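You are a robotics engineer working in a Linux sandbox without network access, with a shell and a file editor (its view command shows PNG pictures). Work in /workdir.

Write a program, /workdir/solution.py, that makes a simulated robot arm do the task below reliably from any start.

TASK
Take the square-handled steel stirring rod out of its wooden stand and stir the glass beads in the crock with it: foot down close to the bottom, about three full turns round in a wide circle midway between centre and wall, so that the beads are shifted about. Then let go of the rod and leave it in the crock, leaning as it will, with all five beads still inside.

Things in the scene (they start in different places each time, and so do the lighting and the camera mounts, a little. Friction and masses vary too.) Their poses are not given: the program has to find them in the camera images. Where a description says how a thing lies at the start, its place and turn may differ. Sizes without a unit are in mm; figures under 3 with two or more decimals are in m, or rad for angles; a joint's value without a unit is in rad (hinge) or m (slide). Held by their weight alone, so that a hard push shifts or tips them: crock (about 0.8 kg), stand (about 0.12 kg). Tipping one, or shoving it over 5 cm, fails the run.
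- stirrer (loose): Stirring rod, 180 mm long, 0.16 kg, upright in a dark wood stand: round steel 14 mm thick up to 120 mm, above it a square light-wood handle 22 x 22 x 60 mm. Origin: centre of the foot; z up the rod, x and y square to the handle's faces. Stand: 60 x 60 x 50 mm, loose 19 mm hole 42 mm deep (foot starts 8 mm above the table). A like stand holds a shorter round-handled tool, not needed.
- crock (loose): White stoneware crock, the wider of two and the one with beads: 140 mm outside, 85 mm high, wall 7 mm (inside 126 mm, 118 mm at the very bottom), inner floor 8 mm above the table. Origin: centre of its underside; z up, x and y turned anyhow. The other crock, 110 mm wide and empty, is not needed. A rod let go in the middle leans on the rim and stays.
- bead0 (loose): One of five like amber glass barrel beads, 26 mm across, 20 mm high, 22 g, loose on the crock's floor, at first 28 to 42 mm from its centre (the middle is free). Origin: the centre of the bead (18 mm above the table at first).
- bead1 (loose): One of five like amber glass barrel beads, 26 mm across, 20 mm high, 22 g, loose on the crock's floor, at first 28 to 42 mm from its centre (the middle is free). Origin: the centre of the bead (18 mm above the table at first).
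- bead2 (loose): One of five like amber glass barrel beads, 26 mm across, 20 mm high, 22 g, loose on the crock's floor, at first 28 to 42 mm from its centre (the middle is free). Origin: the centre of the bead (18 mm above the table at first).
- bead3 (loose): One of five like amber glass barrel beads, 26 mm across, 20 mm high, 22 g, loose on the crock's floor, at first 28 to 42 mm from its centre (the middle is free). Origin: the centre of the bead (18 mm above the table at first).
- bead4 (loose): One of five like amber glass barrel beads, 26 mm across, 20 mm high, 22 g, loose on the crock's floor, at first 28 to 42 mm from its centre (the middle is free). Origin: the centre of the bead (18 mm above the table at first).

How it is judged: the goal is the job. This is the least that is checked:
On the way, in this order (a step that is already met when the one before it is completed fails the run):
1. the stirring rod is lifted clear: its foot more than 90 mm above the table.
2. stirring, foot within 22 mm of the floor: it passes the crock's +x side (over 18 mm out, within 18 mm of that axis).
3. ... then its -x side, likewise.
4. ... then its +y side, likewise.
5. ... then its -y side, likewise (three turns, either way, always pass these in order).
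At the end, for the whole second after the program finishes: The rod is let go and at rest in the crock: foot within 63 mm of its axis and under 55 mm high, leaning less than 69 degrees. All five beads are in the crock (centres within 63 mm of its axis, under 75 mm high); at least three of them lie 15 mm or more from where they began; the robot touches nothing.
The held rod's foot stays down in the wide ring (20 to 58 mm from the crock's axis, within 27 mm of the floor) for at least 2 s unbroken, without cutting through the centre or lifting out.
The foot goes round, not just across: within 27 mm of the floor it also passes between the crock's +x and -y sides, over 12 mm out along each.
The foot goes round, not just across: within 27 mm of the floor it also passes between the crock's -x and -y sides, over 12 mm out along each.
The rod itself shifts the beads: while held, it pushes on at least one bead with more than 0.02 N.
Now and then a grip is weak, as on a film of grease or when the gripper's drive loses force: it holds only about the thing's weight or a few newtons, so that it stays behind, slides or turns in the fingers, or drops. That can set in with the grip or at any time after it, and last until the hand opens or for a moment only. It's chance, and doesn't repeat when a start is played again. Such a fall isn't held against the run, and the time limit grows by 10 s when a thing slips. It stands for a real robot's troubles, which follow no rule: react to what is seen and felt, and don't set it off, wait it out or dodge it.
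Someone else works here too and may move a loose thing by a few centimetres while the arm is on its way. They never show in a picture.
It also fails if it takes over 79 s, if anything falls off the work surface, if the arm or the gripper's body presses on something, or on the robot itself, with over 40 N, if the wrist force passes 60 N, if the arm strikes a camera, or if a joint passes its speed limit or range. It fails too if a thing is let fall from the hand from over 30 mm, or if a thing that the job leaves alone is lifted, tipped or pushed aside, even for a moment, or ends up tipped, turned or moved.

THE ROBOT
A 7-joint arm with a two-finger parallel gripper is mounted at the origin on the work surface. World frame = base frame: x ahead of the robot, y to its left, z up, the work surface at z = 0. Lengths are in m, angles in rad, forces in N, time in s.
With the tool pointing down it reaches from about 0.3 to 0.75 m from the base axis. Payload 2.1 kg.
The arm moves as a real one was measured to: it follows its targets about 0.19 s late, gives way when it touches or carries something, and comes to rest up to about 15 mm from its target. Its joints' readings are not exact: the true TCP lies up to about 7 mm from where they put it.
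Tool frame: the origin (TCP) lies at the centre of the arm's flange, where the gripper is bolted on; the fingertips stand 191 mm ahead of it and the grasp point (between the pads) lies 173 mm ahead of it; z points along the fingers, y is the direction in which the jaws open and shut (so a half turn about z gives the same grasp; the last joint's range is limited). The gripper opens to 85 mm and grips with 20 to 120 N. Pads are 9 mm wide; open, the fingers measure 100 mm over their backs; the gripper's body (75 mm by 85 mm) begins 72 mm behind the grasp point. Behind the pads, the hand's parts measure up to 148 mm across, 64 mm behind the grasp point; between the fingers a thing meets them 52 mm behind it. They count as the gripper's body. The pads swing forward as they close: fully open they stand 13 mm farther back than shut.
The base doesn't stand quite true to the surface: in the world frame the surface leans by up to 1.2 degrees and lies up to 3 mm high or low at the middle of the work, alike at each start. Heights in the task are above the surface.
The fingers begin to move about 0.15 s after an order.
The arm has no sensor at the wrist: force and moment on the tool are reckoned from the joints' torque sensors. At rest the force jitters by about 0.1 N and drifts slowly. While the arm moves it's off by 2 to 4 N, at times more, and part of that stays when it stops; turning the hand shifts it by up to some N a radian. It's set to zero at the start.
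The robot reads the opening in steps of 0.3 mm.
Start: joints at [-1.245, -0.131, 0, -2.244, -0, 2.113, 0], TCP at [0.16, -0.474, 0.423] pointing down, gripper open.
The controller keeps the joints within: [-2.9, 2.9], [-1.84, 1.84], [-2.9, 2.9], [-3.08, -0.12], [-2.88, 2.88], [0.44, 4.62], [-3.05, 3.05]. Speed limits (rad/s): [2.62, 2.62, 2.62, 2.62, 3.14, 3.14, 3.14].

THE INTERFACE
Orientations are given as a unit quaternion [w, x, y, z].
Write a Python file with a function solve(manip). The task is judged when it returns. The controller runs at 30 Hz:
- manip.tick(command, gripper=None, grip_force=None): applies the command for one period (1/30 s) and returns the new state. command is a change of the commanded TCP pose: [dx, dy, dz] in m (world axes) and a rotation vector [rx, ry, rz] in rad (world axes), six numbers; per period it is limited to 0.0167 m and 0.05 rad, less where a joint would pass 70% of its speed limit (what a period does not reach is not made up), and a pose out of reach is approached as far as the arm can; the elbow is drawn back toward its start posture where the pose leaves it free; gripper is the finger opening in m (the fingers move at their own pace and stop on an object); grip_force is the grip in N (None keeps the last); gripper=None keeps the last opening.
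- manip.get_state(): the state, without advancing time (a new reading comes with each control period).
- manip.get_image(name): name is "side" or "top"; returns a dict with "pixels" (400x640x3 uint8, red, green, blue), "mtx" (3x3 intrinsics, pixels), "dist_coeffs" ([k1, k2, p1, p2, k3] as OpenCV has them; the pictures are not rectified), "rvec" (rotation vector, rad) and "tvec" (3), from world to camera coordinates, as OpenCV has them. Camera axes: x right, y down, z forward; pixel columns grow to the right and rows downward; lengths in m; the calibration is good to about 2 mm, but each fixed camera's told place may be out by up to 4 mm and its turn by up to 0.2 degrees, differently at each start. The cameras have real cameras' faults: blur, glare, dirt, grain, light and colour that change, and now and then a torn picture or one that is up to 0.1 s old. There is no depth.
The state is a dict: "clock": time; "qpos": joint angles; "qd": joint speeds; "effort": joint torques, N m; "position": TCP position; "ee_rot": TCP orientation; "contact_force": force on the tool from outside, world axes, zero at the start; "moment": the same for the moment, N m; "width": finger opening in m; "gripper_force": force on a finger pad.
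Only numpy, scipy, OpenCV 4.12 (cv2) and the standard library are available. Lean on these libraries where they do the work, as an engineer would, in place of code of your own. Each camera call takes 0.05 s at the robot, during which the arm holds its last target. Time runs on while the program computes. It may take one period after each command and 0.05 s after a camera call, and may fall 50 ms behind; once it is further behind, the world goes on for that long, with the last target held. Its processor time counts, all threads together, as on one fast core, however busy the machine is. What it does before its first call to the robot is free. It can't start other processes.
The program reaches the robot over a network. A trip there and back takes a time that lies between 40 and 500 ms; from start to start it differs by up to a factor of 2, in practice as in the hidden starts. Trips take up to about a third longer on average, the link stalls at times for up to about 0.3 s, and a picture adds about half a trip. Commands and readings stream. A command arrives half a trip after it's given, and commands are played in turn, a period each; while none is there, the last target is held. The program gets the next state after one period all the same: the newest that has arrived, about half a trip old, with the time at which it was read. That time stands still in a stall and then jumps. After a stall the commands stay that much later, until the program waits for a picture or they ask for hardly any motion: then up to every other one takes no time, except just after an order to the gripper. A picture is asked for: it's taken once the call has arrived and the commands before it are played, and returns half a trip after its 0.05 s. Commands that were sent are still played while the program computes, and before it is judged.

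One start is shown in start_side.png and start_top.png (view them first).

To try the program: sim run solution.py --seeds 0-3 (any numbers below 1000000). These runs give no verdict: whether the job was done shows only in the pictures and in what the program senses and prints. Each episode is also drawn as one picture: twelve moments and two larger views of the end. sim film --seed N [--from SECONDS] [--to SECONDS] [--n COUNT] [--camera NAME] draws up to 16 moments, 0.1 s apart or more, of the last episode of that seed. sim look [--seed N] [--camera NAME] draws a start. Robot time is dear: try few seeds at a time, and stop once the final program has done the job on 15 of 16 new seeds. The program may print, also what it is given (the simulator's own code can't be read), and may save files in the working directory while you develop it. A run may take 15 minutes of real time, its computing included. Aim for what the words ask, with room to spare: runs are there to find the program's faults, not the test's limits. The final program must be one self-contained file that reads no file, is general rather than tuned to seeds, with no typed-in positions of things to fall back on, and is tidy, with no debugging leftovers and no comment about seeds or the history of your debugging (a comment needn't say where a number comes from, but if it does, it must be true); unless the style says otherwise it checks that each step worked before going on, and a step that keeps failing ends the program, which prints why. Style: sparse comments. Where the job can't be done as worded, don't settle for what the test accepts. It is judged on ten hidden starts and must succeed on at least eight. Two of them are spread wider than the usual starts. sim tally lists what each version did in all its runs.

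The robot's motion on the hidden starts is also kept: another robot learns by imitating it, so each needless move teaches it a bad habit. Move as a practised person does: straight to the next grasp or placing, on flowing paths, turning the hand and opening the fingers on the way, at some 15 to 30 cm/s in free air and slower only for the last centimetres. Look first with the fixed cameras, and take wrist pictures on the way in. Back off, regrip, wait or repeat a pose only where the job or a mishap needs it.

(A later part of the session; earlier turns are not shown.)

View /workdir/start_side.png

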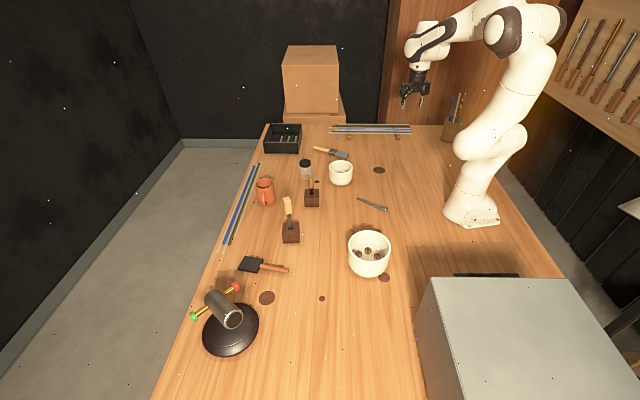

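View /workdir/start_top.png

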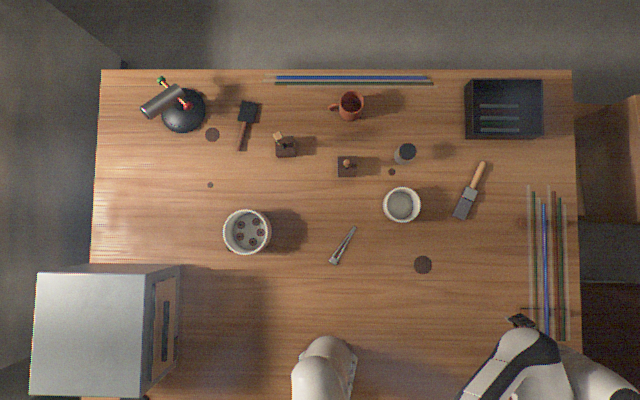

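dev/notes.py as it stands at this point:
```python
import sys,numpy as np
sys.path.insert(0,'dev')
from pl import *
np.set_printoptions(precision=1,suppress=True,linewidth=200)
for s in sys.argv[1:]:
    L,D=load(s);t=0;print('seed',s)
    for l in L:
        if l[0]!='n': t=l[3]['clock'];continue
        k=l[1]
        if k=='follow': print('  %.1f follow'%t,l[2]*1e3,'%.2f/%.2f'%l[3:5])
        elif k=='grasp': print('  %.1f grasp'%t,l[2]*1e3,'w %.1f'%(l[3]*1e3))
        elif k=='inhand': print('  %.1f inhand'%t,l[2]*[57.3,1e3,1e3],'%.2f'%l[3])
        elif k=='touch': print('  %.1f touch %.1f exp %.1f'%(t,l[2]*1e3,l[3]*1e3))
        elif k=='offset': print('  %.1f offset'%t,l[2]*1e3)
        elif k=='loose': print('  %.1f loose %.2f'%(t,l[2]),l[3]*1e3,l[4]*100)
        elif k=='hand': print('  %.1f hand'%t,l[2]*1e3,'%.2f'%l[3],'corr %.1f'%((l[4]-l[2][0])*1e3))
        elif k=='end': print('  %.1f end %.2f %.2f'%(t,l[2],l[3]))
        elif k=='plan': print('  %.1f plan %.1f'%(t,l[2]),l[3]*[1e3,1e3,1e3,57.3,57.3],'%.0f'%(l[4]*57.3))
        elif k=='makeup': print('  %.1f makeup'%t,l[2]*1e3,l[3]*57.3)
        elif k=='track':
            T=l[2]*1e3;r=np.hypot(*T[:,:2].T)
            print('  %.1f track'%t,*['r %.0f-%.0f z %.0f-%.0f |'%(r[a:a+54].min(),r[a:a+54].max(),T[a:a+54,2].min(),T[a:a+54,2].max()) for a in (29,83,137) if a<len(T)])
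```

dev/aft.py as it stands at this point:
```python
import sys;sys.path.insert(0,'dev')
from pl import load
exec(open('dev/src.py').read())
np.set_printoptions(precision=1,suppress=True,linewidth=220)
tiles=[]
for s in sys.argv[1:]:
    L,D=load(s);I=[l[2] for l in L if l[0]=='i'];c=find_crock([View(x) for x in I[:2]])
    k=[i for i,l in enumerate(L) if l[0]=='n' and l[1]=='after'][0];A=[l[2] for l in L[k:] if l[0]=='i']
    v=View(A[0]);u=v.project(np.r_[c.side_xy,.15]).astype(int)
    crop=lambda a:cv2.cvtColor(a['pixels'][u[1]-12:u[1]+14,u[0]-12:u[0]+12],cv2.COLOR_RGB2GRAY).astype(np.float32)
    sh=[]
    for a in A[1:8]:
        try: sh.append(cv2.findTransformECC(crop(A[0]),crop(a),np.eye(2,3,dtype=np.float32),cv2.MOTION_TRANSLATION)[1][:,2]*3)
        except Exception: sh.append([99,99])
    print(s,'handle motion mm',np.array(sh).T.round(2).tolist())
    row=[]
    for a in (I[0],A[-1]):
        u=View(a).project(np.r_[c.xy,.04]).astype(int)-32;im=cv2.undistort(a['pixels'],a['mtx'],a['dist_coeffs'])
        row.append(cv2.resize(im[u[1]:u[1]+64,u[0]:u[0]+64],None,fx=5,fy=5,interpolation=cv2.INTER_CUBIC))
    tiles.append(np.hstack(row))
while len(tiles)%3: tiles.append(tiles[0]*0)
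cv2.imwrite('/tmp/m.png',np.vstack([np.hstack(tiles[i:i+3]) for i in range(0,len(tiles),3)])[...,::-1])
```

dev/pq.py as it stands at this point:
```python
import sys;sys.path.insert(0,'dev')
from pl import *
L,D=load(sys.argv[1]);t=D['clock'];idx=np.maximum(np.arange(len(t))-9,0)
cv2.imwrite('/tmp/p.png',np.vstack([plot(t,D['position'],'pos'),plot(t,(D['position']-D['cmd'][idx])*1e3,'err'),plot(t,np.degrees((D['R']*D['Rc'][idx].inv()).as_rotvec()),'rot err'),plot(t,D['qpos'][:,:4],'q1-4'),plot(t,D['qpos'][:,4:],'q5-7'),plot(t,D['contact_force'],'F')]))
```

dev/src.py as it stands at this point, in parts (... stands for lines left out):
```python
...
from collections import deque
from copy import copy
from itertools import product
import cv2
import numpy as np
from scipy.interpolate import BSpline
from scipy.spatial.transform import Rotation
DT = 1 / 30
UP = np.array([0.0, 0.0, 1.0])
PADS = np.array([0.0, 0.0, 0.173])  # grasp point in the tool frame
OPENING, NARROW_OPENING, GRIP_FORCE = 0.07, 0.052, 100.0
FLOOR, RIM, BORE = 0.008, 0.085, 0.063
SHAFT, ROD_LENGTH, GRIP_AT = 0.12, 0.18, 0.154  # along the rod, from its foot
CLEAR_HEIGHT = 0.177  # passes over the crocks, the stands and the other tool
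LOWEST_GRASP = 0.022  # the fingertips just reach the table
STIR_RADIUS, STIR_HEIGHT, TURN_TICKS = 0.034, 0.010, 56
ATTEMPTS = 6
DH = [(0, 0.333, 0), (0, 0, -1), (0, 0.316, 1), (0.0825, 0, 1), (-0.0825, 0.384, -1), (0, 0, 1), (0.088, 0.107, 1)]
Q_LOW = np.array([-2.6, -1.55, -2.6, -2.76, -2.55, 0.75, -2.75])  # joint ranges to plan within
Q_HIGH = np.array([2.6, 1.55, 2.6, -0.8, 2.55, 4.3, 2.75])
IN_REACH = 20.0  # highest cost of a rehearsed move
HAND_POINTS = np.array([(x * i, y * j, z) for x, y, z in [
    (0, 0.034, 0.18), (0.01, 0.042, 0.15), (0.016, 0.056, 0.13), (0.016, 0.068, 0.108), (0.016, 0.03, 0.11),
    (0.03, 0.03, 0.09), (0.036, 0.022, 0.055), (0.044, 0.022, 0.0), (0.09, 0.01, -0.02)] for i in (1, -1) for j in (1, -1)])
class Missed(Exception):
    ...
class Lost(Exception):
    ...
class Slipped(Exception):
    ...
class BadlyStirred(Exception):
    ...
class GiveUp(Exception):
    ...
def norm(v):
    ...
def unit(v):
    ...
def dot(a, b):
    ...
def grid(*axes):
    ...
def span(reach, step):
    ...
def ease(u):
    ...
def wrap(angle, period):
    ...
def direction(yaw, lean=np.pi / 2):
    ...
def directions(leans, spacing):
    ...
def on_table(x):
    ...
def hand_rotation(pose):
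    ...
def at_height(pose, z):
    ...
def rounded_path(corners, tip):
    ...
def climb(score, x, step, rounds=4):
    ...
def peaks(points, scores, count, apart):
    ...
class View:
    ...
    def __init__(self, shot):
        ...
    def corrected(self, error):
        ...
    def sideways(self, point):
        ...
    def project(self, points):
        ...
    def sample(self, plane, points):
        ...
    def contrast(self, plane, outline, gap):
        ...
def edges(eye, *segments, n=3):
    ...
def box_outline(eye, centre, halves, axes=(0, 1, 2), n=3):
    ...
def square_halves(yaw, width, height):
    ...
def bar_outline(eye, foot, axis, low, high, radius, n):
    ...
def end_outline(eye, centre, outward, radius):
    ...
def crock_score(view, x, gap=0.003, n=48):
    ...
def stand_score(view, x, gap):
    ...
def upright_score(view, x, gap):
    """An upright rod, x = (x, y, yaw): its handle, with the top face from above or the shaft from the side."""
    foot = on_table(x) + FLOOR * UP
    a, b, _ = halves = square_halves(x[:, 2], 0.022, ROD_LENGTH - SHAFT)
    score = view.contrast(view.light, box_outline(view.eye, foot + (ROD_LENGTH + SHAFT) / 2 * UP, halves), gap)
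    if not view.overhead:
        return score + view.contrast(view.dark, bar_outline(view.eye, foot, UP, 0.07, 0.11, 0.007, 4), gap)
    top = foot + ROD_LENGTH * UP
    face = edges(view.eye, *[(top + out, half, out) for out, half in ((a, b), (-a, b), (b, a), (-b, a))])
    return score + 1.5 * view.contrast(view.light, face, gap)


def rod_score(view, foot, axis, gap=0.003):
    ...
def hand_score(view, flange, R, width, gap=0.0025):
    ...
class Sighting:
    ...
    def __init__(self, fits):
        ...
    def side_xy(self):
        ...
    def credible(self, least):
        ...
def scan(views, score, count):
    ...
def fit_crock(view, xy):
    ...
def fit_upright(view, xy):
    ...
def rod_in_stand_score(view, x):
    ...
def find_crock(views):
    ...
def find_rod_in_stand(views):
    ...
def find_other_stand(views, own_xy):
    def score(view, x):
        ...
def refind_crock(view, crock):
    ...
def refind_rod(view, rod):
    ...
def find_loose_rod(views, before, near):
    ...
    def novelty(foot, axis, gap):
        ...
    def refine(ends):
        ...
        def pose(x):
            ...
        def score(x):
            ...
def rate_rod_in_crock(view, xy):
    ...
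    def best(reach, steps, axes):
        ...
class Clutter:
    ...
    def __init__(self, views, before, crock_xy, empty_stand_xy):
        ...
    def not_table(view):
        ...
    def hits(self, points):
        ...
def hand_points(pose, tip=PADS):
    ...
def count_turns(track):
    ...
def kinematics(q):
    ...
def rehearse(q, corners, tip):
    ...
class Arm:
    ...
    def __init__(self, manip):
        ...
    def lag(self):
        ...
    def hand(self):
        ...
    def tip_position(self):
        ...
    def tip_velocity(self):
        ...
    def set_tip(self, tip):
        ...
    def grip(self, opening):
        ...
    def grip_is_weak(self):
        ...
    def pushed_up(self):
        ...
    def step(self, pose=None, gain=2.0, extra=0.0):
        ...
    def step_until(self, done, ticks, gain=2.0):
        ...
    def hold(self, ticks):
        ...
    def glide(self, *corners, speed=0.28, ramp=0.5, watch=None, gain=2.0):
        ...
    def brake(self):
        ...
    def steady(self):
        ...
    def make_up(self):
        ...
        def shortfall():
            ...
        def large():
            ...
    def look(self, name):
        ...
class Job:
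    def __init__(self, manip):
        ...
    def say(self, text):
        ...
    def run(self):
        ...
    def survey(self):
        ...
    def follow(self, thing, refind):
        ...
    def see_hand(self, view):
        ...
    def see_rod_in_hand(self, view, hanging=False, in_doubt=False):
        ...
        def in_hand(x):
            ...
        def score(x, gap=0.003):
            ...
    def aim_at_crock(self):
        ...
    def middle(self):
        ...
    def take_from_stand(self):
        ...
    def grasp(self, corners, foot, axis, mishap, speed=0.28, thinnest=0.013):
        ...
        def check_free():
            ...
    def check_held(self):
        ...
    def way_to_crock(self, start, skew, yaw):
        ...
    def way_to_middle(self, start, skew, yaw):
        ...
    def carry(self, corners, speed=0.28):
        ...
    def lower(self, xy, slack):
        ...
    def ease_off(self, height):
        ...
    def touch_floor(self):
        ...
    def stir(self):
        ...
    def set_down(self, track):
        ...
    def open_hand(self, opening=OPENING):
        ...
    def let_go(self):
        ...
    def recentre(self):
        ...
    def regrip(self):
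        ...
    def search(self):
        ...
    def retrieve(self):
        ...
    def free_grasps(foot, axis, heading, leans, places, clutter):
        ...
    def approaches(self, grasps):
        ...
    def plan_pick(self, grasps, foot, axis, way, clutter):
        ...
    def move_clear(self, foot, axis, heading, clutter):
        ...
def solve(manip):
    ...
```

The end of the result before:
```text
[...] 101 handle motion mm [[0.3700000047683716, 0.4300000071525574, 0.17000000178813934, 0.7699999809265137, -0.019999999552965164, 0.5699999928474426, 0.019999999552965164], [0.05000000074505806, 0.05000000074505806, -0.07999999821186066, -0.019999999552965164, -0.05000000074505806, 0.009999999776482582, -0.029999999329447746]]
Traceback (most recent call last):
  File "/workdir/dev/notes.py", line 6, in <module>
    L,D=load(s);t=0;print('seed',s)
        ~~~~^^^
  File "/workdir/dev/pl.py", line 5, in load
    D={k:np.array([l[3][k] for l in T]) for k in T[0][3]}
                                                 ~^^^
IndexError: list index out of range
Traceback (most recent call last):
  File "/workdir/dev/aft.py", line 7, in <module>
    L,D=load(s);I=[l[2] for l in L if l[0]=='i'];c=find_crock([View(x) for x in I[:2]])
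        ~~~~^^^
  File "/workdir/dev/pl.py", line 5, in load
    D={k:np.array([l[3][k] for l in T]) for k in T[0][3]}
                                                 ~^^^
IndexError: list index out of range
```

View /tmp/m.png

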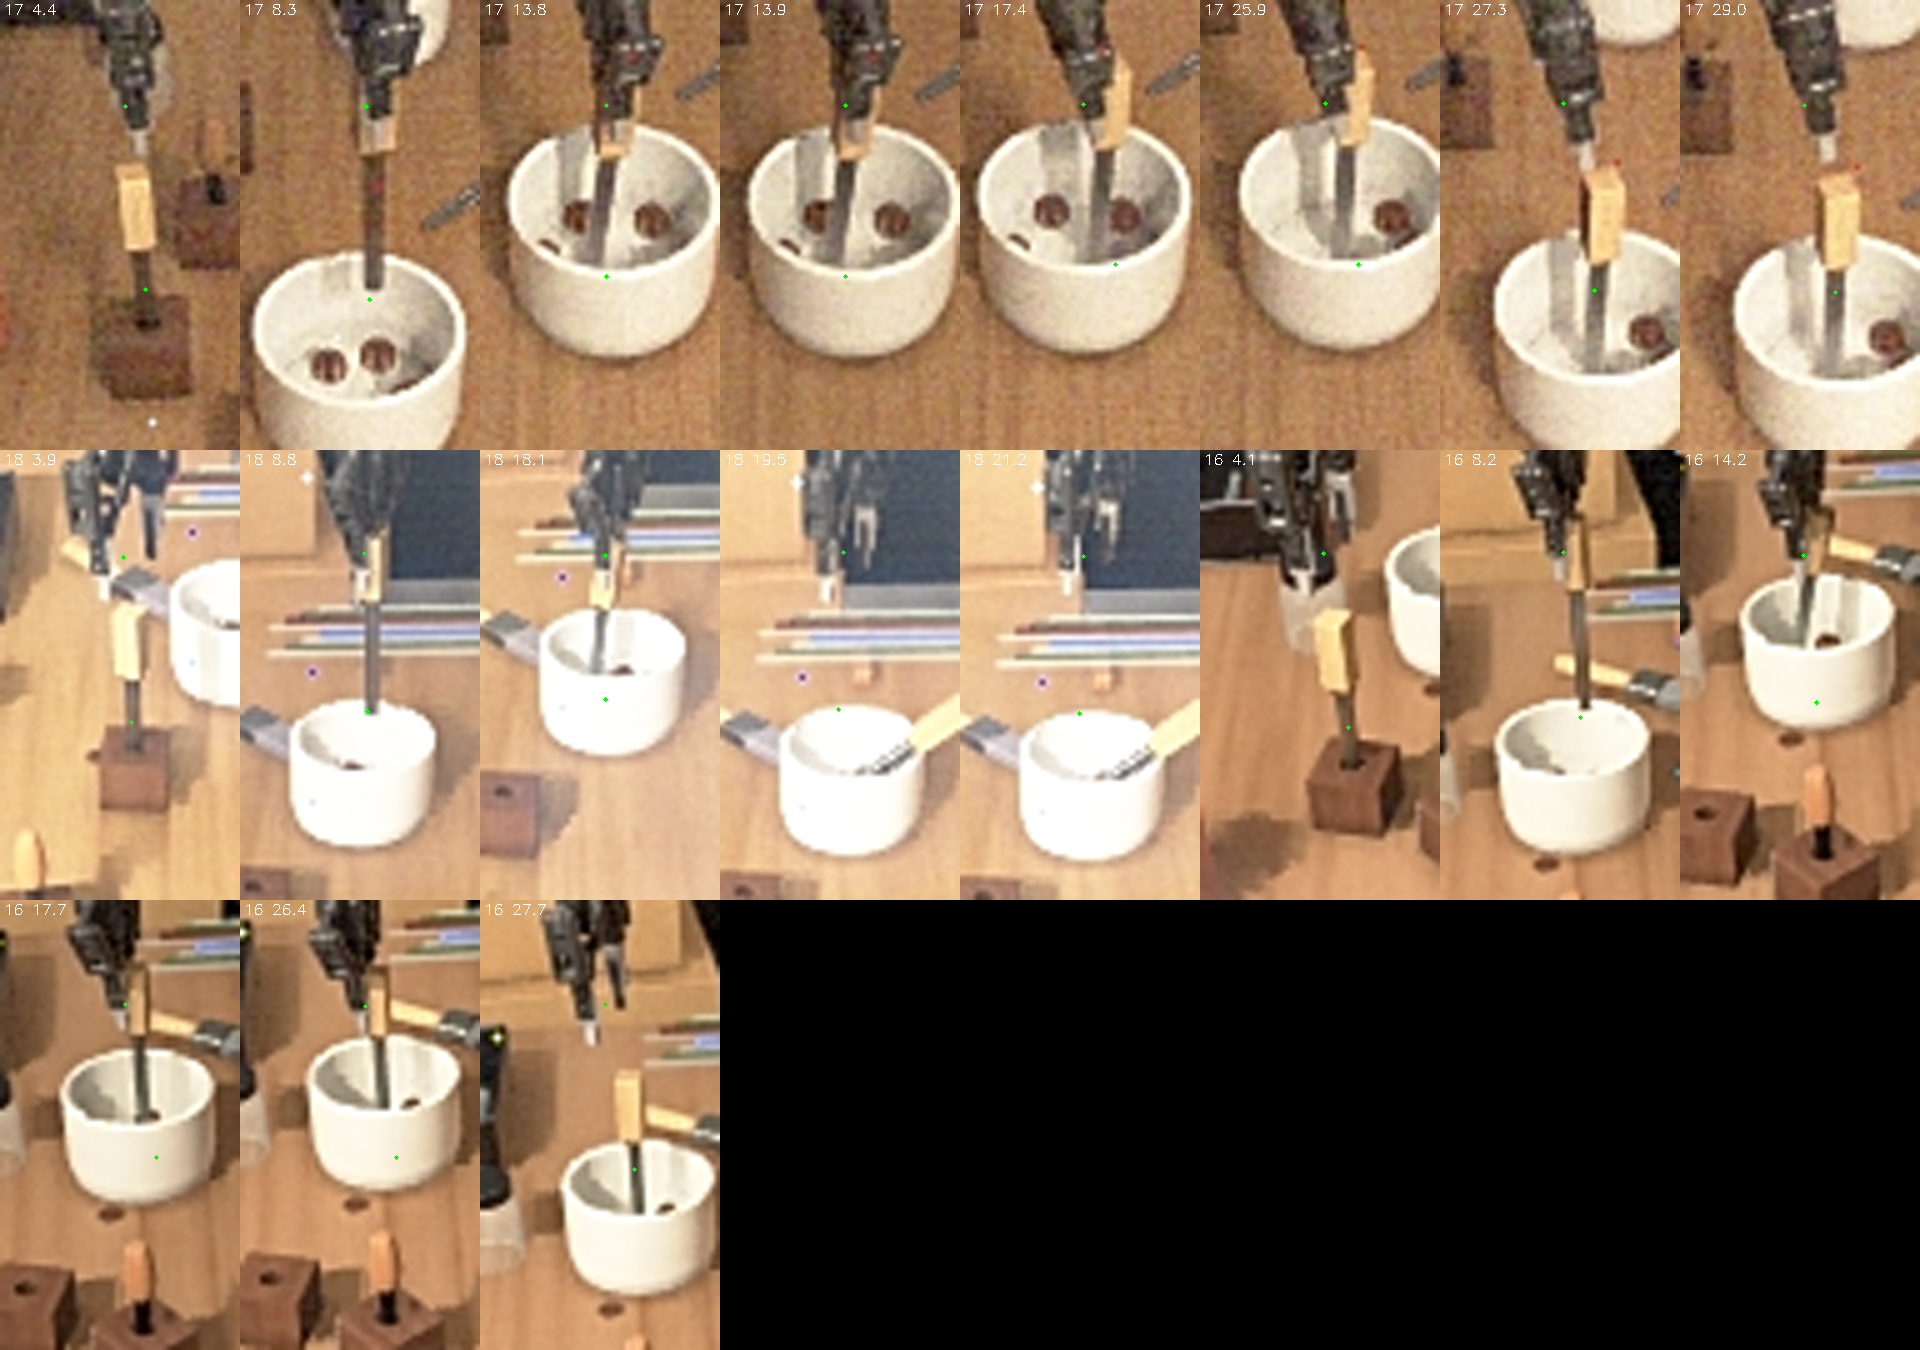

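```bash
cd /workdir; python3 dev/notes.py 103 104 105; sed -i 's/np.array(sh).T.round(2).tolist()/np.array(sh).T.round(2)/; s/precision=1/precision=2/' dev/aft.py; python3 - <<'E'
s=open('dev/aft.py').read()
s=s.replace("    row=[]","""    u=v.project(np.r_[c.side_xy+[0,.07],.02]).astype(int)+[12,0];print('  ref',np.array([cv2.findTransformECC(crop(A[0]),crop(a),np.eye(2,3,dtype=np.float32),cv2.MOTION_TRANSLATION)[1][:,2]*3 for a in A[1:8]]).T)
    row=[]""")
open('dev/aft.py','w').write(s)
E
python3 dev/aft.py 100 101 103 104 105; python3 - <<'E'
import pickle
exec(open('dev/src.py').read())
L=pickle.load(open('data/log102.pkl','rb'));I=[l[2] for l in L if l[0]=='i']
V=[View(x) for x in I[:2]]
for f in(find_crock,find_rod_in_stand):
    r=f(V);print(r.xy,r.errors,r.score,r.side_score)
cv2.imwrite('/tmp/p.png',cv2.resize(np.hstack([I[0]['pixels'][50:330,130:500],I[1]['pixels'][80:360,180:480]]),None,fx=2.8,fy=2.8,interpolation=cv2.INTER_CUBIC)[...,::-1])
E
```

View /tmp/m.png

View /tmp/p.png

```text
seed 103
  3.8 follow [0. 0.] 0.63/0.64
  3.8 hand [6. 4.] 0.37 corr -5.0
  5.3 grasp [-3.   1.  -0.9] w 20.0
  7.9 follow [-0.5  0.5] 1.00/1.03
  7.9 hand [3. 4.] 0.27 corr -2.7
  7.9 inhand [0. 3. 0.] 0.50
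  7.9 offset [ 2.6 -0.2]
  9.5 touch 9.9 exp 8.0
  16.2 track r 27-40 z 4-14 | r 31-38 z 7-13 | r 33-37 z 9-11 |
  16.9 touch 9.8 exp 9.9
  17.3 follow [ 1.5 -5.5] 0.95/1.03
  17.3 hand [5. 4.] 0.31 corr -4.7
  17.3 inhand [-3.2  0.   3. ] 0.46
  18.6 end 0.67 0.65
seed 104
  4.2 follow [0.  0.5] 0.55/0.51
  4.2 hand [5. 6.] 0.37 corr -5.7
  5.7 grasp [-2.8  1.4 -1.2] w 20.0
  7.9 follow [-0.5  0.5] 0.90/0.93
  7.9 hand [3. 6.] 0.40 corr -4.0
  7.9 inhand [-0.7 -3.   2.5] 0.39
  7.9 offset [ 4.3 -0.5]
  9.5 touch 6.2 exp 8.0
  16.2 track r 28-36 z 4-14 | r 31-39 z 8-12 | r 29-35 z 9-12 |
  16.9 touch 6.2 exp 6.2
  17.3 follow [ 2.5 -6.5] 0.94/0.93
  17.3 hand [2. 8.] 0.37 corr -3.0
  17.3 inhand [-0.4 -2.   4. ] 0.32
  18.7 end 0.42 0.41
seed 105
  4.2 follow [0.5 1. ] 0.57/0.59
  4.2 hand [3. 4.] 0.19 corr 2.4
  5.7 grasp [-2.2  0.5 -0.6] w 20.0
  8.7 follow [0. 0.] 1.00/1.05
  8.7 hand [3. 6.] 0.34 corr 1.7
  8.7 inhand [ 0. -2. -3.] 0.36
  8.7 offset [-4.9 -0.6]
  10.4 touch 3.3 exp 8.0
  17.1 track r 30-46 z 6-16 | r 27-39 z 7-13 | r 30-36 z 9-11 |
  18.1 touch 3.3 exp 3.3
  18.7 follow [-3.5  1.5] 0.94/1.05
  18.7 hand [3. 8.] 0.32 corr 1.7
  18.7 inhand [-1.4  0.   1. ] 0.30
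  20.0 end 0.42 0.50
100 handle motion mm [[ 0.07 -0.61  0.11  0.05 -0.64  0.2   0.09]
 [-0.22  0.11  0.13 -0.4   0.39  0.   -0.2 ]]
  ref [[ 0.04  0.15  0.85  0.26  1.18  0.99  1.43]
 [ 0.04 -0.09 -0.46 -0.37 -0.46 -0.49 -0.45]]
101 handle motion mm [[ 0.37  0.43  0.17  0.77 -0.02  0.57  0.02]
 [ 0.05  0.05 -0.08 -0.02 -0.05  0.01 -0.03]]
  ref [[-0.14  0.03 -0.09 -0.07 -0.19 -0.2  -0.23]
 [ 0.17  0.03  0.25  0.16  0.28  0.3   0.3 ]]
103 handle motion mm [[-2.13 -3.37 -0.57 -2.13 -2.7  -1.67 -2.37]
 [-0.24 -0.12 -0.17 -0.25  0.19 -0.46 -0.08]]
  ref [[-0.01 -0.11 -0.07 -0.    0.03 -0.16 -0.19]
 [ 0.04  0.06  0.14  0.03 -0.08  0.15  0.15]]
104 handle motion mm [[-0.05 -0.51 -0.26  0.09 -0.49 -0.44 -0.16]
 [-0.19 -0.29  0.23 -0.43 -0.3   0.25  0.14]]
[0.49071757 0.27103715] [[ 0.00128243  0.00296285]
 [-0.00121757 -0.00803715]] 1.9206036961086022 0.9727613179582382
[ 0.50124601 -0.01347276] [[-0.00374601  0.00097276]
 [ 0.02025399 -0.01502724]] 0.9071364862289566 0.27280190755367417
Traceback (most recent call last):
  File "/workdir/dev/aft.py", line 16, in <module>
    u=v.project(np.r_[c.side_xy+[0,.07],.02]).astype(int)+[12,0];print('  ref',np.array([cv2.findTransformECC(crop(A[0]),crop(a),np.eye(2,3,dtype=np.float32),cv2.MOTION_TRANSLATION)[1][:,2]*3 for a in A[1:8]]).T)
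                                                                                         ~~~~~~~~~~~~~~~~~~~~^^^^^^^^^^^^^^^^^^^^^^^^^^^^^^^^^^^^^^^^^^^^^^^^^^^^^^^^^^^^^^^^^^^^^^^^
cv2.error: OpenCV(4.12.0) /io/opencv/modules/video/src/ecc.cpp:589: error: (-7:Iterations do not converge) The algorithm stopped before its convergence. The correlation is going to be minimized. Images may be uncorrelated or non-overlapped in function 'findTransformECC'
```

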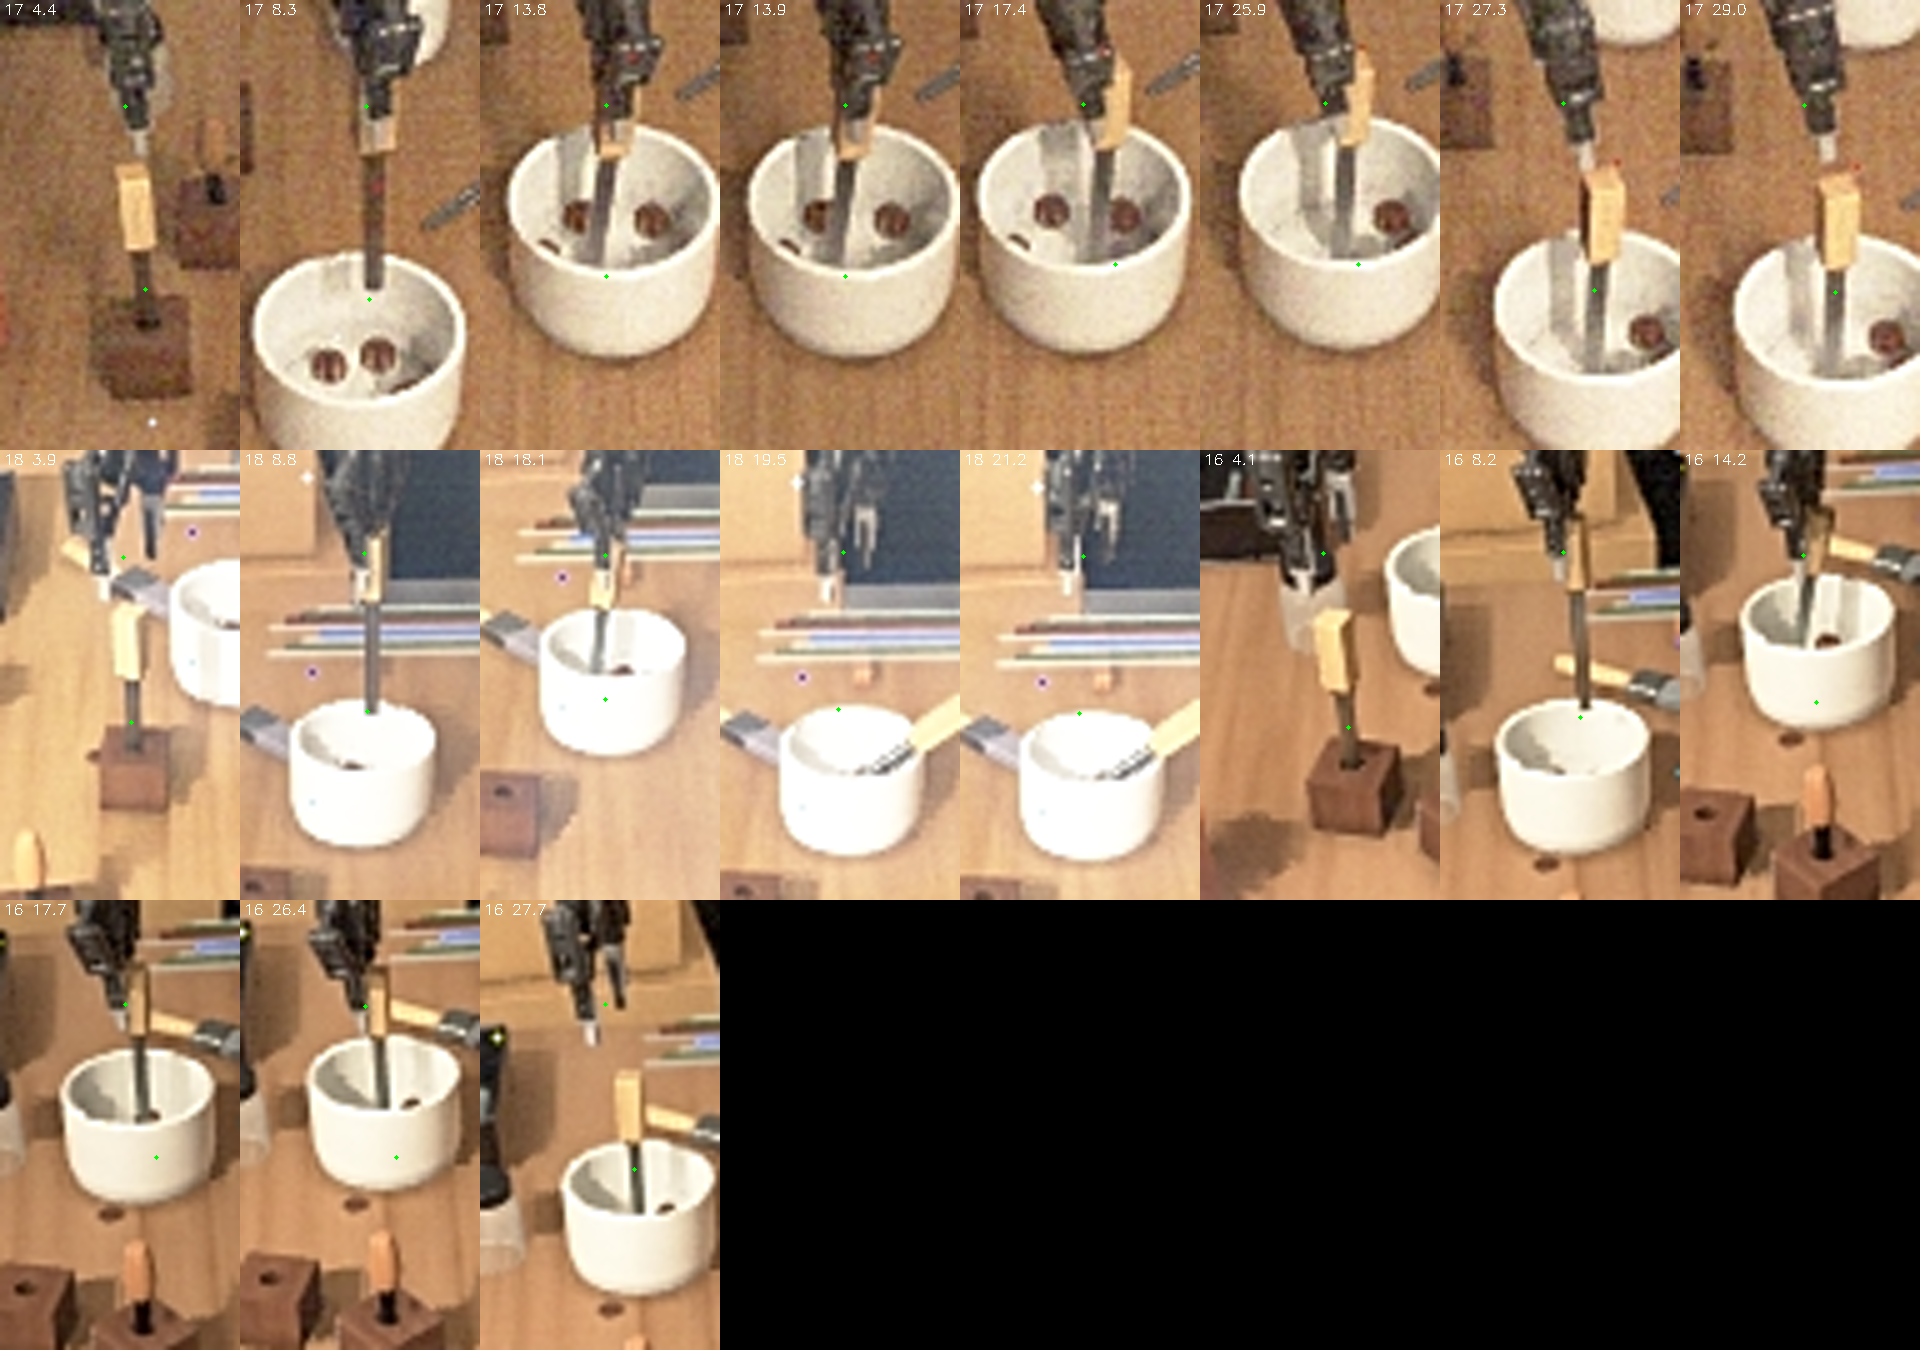

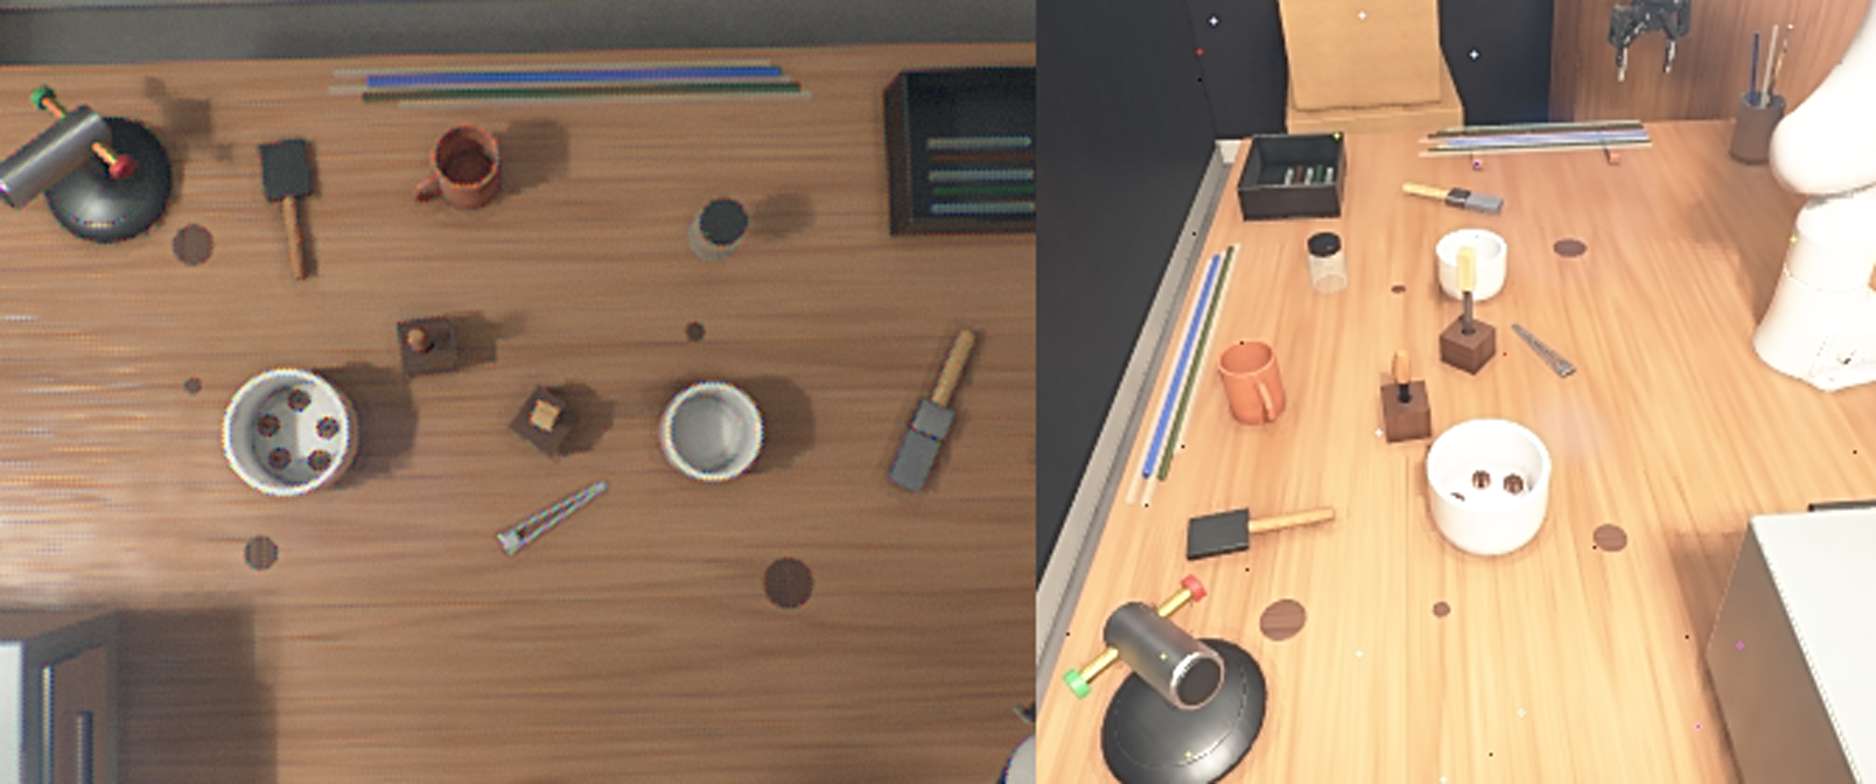

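```bash
cd /workdir; python3 - <<'E'
s=open('dev/src.py').read()
def rep(a,b,n=1):
    global s
    assert s.count(a)==n,a
    s=s.replace(a,b)
def between(a,b,new):
    global s
    i=s.index(a);j=s.index(b,i);s=s[:i]+new+s[j:]
between("    score = view.contrast(view.light, box_outline(view.eye, foot + (ROD","    top = foot + ROD_LENGTH * UP",'''    handle = box_outline(view.eye, foot + (ROD_LENGTH + SHAFT) / 2 * UP, halves)
    if not view.overhead:
        shaft = bar_outline(view.eye, foot, UP, 0.065, 0.11, 0.007, 5)
        return view.contrast(view.wood, handle, gap) + view.contrast(view.dark, shaft, gap)
''')
rep("    return score + 1.5 * view.contrast(view.light, face, gap)","    return view.contrast(view.light, handle, gap) + 1.5 * view.contrast(view.light, face, gap)")
open('dev/src.py','w').write(s)
E
cat > dev/t7.py <<'E'
import pickle,glob,sys
exec(open('dev/src.py').read())
np.set_printoptions(precision=1,suppress=True,linewidth=220)
for f in sorted(glob.glob('data/cap*'))+sorted(glob.glob('data/log[1-9]*'))+sorted(glob.glob('data/cop*')):
    L=pickle.load(open(f,'rb'))
    I=[x[1] for x in L[1]] if 'log' not in f else [l[2] for l in L if l[0]=='i']
    V=[View(x) for x in I[:2]];c=find_crock(V)
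    F=sorted([Sighting([fit_upright(v,xy) for v in V]) for xy in scan(V,rod_in_stand_score,3)],key=lambda r:-r.score);r=F[0]
    xy,sc=refind_rod(View(I[3]),r) if 'log' not in f else (r.side_xy,r.side_score)
    print(f[5:-4],r.xy*1e3,'d',np.diff(r.errors,axis=0)[0]*1e3,'dc',np.diff(c.errors,axis=0)[0]*1e3,'%.2f (side %.2f) next %.2f | crock %.2f'%(r.score,r.side_score,F[1].score,c.score),(xy-r.side_xy)*1e3,'' if r.credible(.6) and c.credible(1) else 'FAIL')
E
OMP_NUM_THREADS=1 python3 dev/t7.py
```

```text
cap000 [617.2 200.8] d [-4.  1.] dc [-5. -3.] 1.26 (side 0.68) next 0.66 | crock 2.11 [0. 1.] 
cap001 [639.  -91.6] d [  3. -12.] dc [  2. -12.] 1.17 (side 0.58) next 0.71 | crock 2.13 [0. 0.] 
cap002 [670.9 -12.7] d [2.5 1. ] dc [1. 2.] 1.28 (side 0.69) next 0.59 | crock 2.53 [0. 0.] 
cap003 [704.  147.3] d [ 0.  -0.5] dc [-2.5 -9. ] 1.34 (side 0.73) next 0.57 | crock 2.13 [0. 0.] 
cap004 [693.  -57.1] d [ 2.  -0.5] dc [2. 1.] 1.20 (side 0.60) next 0.58 | crock 2.38 [0. 0.] 
cap005 [558.4 142. ] d [ 1.  -2.5] dc [ 1.5 -3.5] 0.97 (side 0.43) next 0.63 | crock 2.10 [0. 0.] 
cap006 [ 652.8 -155.5] d [ 2.5 -8.5] dc [1.5 1.5] 1.30 (side 0.67) next 0.82 | crock 2.26 [0. 0.] 
cap007 [662.2  34. ] d [ 4.5 -2. ] dc [ 2.5 -4.5] 1.21 (side 0.60) next 0.60 | crock 2.14 [0. 0.] 
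cap008 [640.2 123. ] d [-1.5 -5. ] dc [-2.  -7.5] 1.31 (side 0.69) next 0.67 | crock 2.53 [0. 0.] 
cap009 [669.5 -16.5] d [-2.5  7.5] dc [-2.5  6.5] 1.23 (side 0.56) next 0.56 | crock 2.27 [0. 0.] 
cap010 [573.  -97.7] d [0.  1.5] dc [-3.  2.] 1.28 (side 0.62) next 0.60 | crock 2.32 [0. 0.] 
cap011 [539.7  10.3] d [ 6.5 -7. ] dc [ 7.5 -5. ] 1.12 (side 0.60) next 0.53 | crock 1.66 [0. 1.] 
cap012 [532.3 135.8] d [ 1.5 -4. ] dc [  4. -10.] 1.05 (side 0.55) next 0.72 | crock 2.20 [0. 0.] 
cap013 [633.9  56.6] d [-3. -3.] dc [-4.5 -9. ] 1.07 (side 0.55) next 0.61 | crock 2.06 [ 0.  -1.5] 
cap014 [691.3 -16.9] d [ 6. -8.] dc [  3.  -10.5] 1.14 (side 0.50) next 0.76 | crock 2.16 [0. 0.] 
cap015 [602.8 -81.7] d [ 1.  -1.5] dc [-3.  -4.5] 0.86 (side 0.32) next 0.58 | crock 2.13 [ 0.  -0.5] 
cap016 [664.6 -39.4] d [ 7. -9.] dc [  6. -10.] 1.25 (side 0.58) next 0.71 | crock 2.21 [-0.5 -0.5] 
cap017 [643.3  78.7] d [ 5.5 -9.5] dc [  4.  -10.5] 1.28 (side 0.71) next 0.61 | crock 2.42 [ 0.5 -1. ] 
cap018 [ 565.3 -141.1] d [2. 2.] dc [0.5 1. ] 1.11 (side 0.51) next 0.68 | crock 1.92 [0. 0.] 
cap019 [577.4  32.4] d [  3.5 -11. ] dc [  0.5 -13.5] 1.21 (side 0.54) next 0.57 | crock 2.16 [0. 0.] 
cap020 [477.1  73.9] d [ 3.5 -4.5] dc [ 3. -6.] 1.15 (side 0.64) next 0.70 | crock 2.24 [0. 0.] 
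cap021 [623.9 192. ] d [-7.  -3.5] dc [-7.5 -5.5] 1.10 (side 0.56) next 0.71 | crock 1.93 [0. 1.] 
cap022 [678.5  -2.2] d [ 0. -1.] dc [-2.5 -3.5] 1.28 (side 0.62) next 0.67 | crock 2.24 [0. 0.] 
cap023 [589.  -13.4] d [-1.  -3.5] dc [-3. -2.] 1.25 (side 0.63) next 0.57 | crock 2.24 [0. 0.] 
cap024 [670.6 113. ] d [  5.5 -11.5] dc [  3. -17.] 1.36 (side 0.72) next 0.70 | crock 2.24 [0. 0.] 
cap025 [589.5  30.8] d [ 2.  -2.5] dc [2.  0.5] 1.21 (side 0.61) next 0.75 | crock 2.09 [0.  0.5] 
cap026 [624.7   8.9] d [ 8. -4.] dc [ 7. -2.] 1.00 (side 0.42) next 0.64 | crock 2.12 [0. 0.] 
cap027 [599.4 105.7] d [-5.5  3. ] dc [-7.5  4. ] 1.19 (side 0.58) next 0.74 | crock 2.39 [ 0.  -0.5] 
cap028 [586.5 163.6] d [ 3.  -1.5] dc [ 2.5 -2. ] 1.12 (side 0.56) next 0.59 | crock 2.18 [0. 0.] 
cap029 [ 526.9 -170. ] d [-3.  0.] dc [-2.   1.5] 1.18 (side 0.51) next 0.57 | crock 2.14 [0. 0.] 
log100 [634.5  87.1] d [3. 4.] dc [1.5 4. ] 1.29 (side 0.75) next 0.60 | crock 2.24 [0. 0.] 
log101 [ 596.5 -118.2] d [  1.  -12.5] dc [-1.5 -9.5] 1.28 (side 0.67) next 0.66 | crock 2.15 [0. 0.] 
log102 [497.2 -14.5] d [ -1. -13.] dc [ -2.5 -11. ] 1.10 (side 0.46) next 0.64 | crock 1.92 [0. 0.] 
log103 [553.3  -3.4] d [-1.5 -7.5] dc [ -2.  -10.5] 1.29 (side 0.64) next 0.57 | crock 2.36 [0. 0.] 
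log104 [561.2 123.6] d [ 1.5 -3.5] dc [ 0.  -6.5] 1.05 (side 0.52) next 0.54 | crock 2.08 [0. 0.] 
log105 [710.9 -60. ] d [ -6. -12.] dc [-10.5  -9.5] 1.28 (side 0.60) next 0.52 | crock 1.90 [0. 0.]
```

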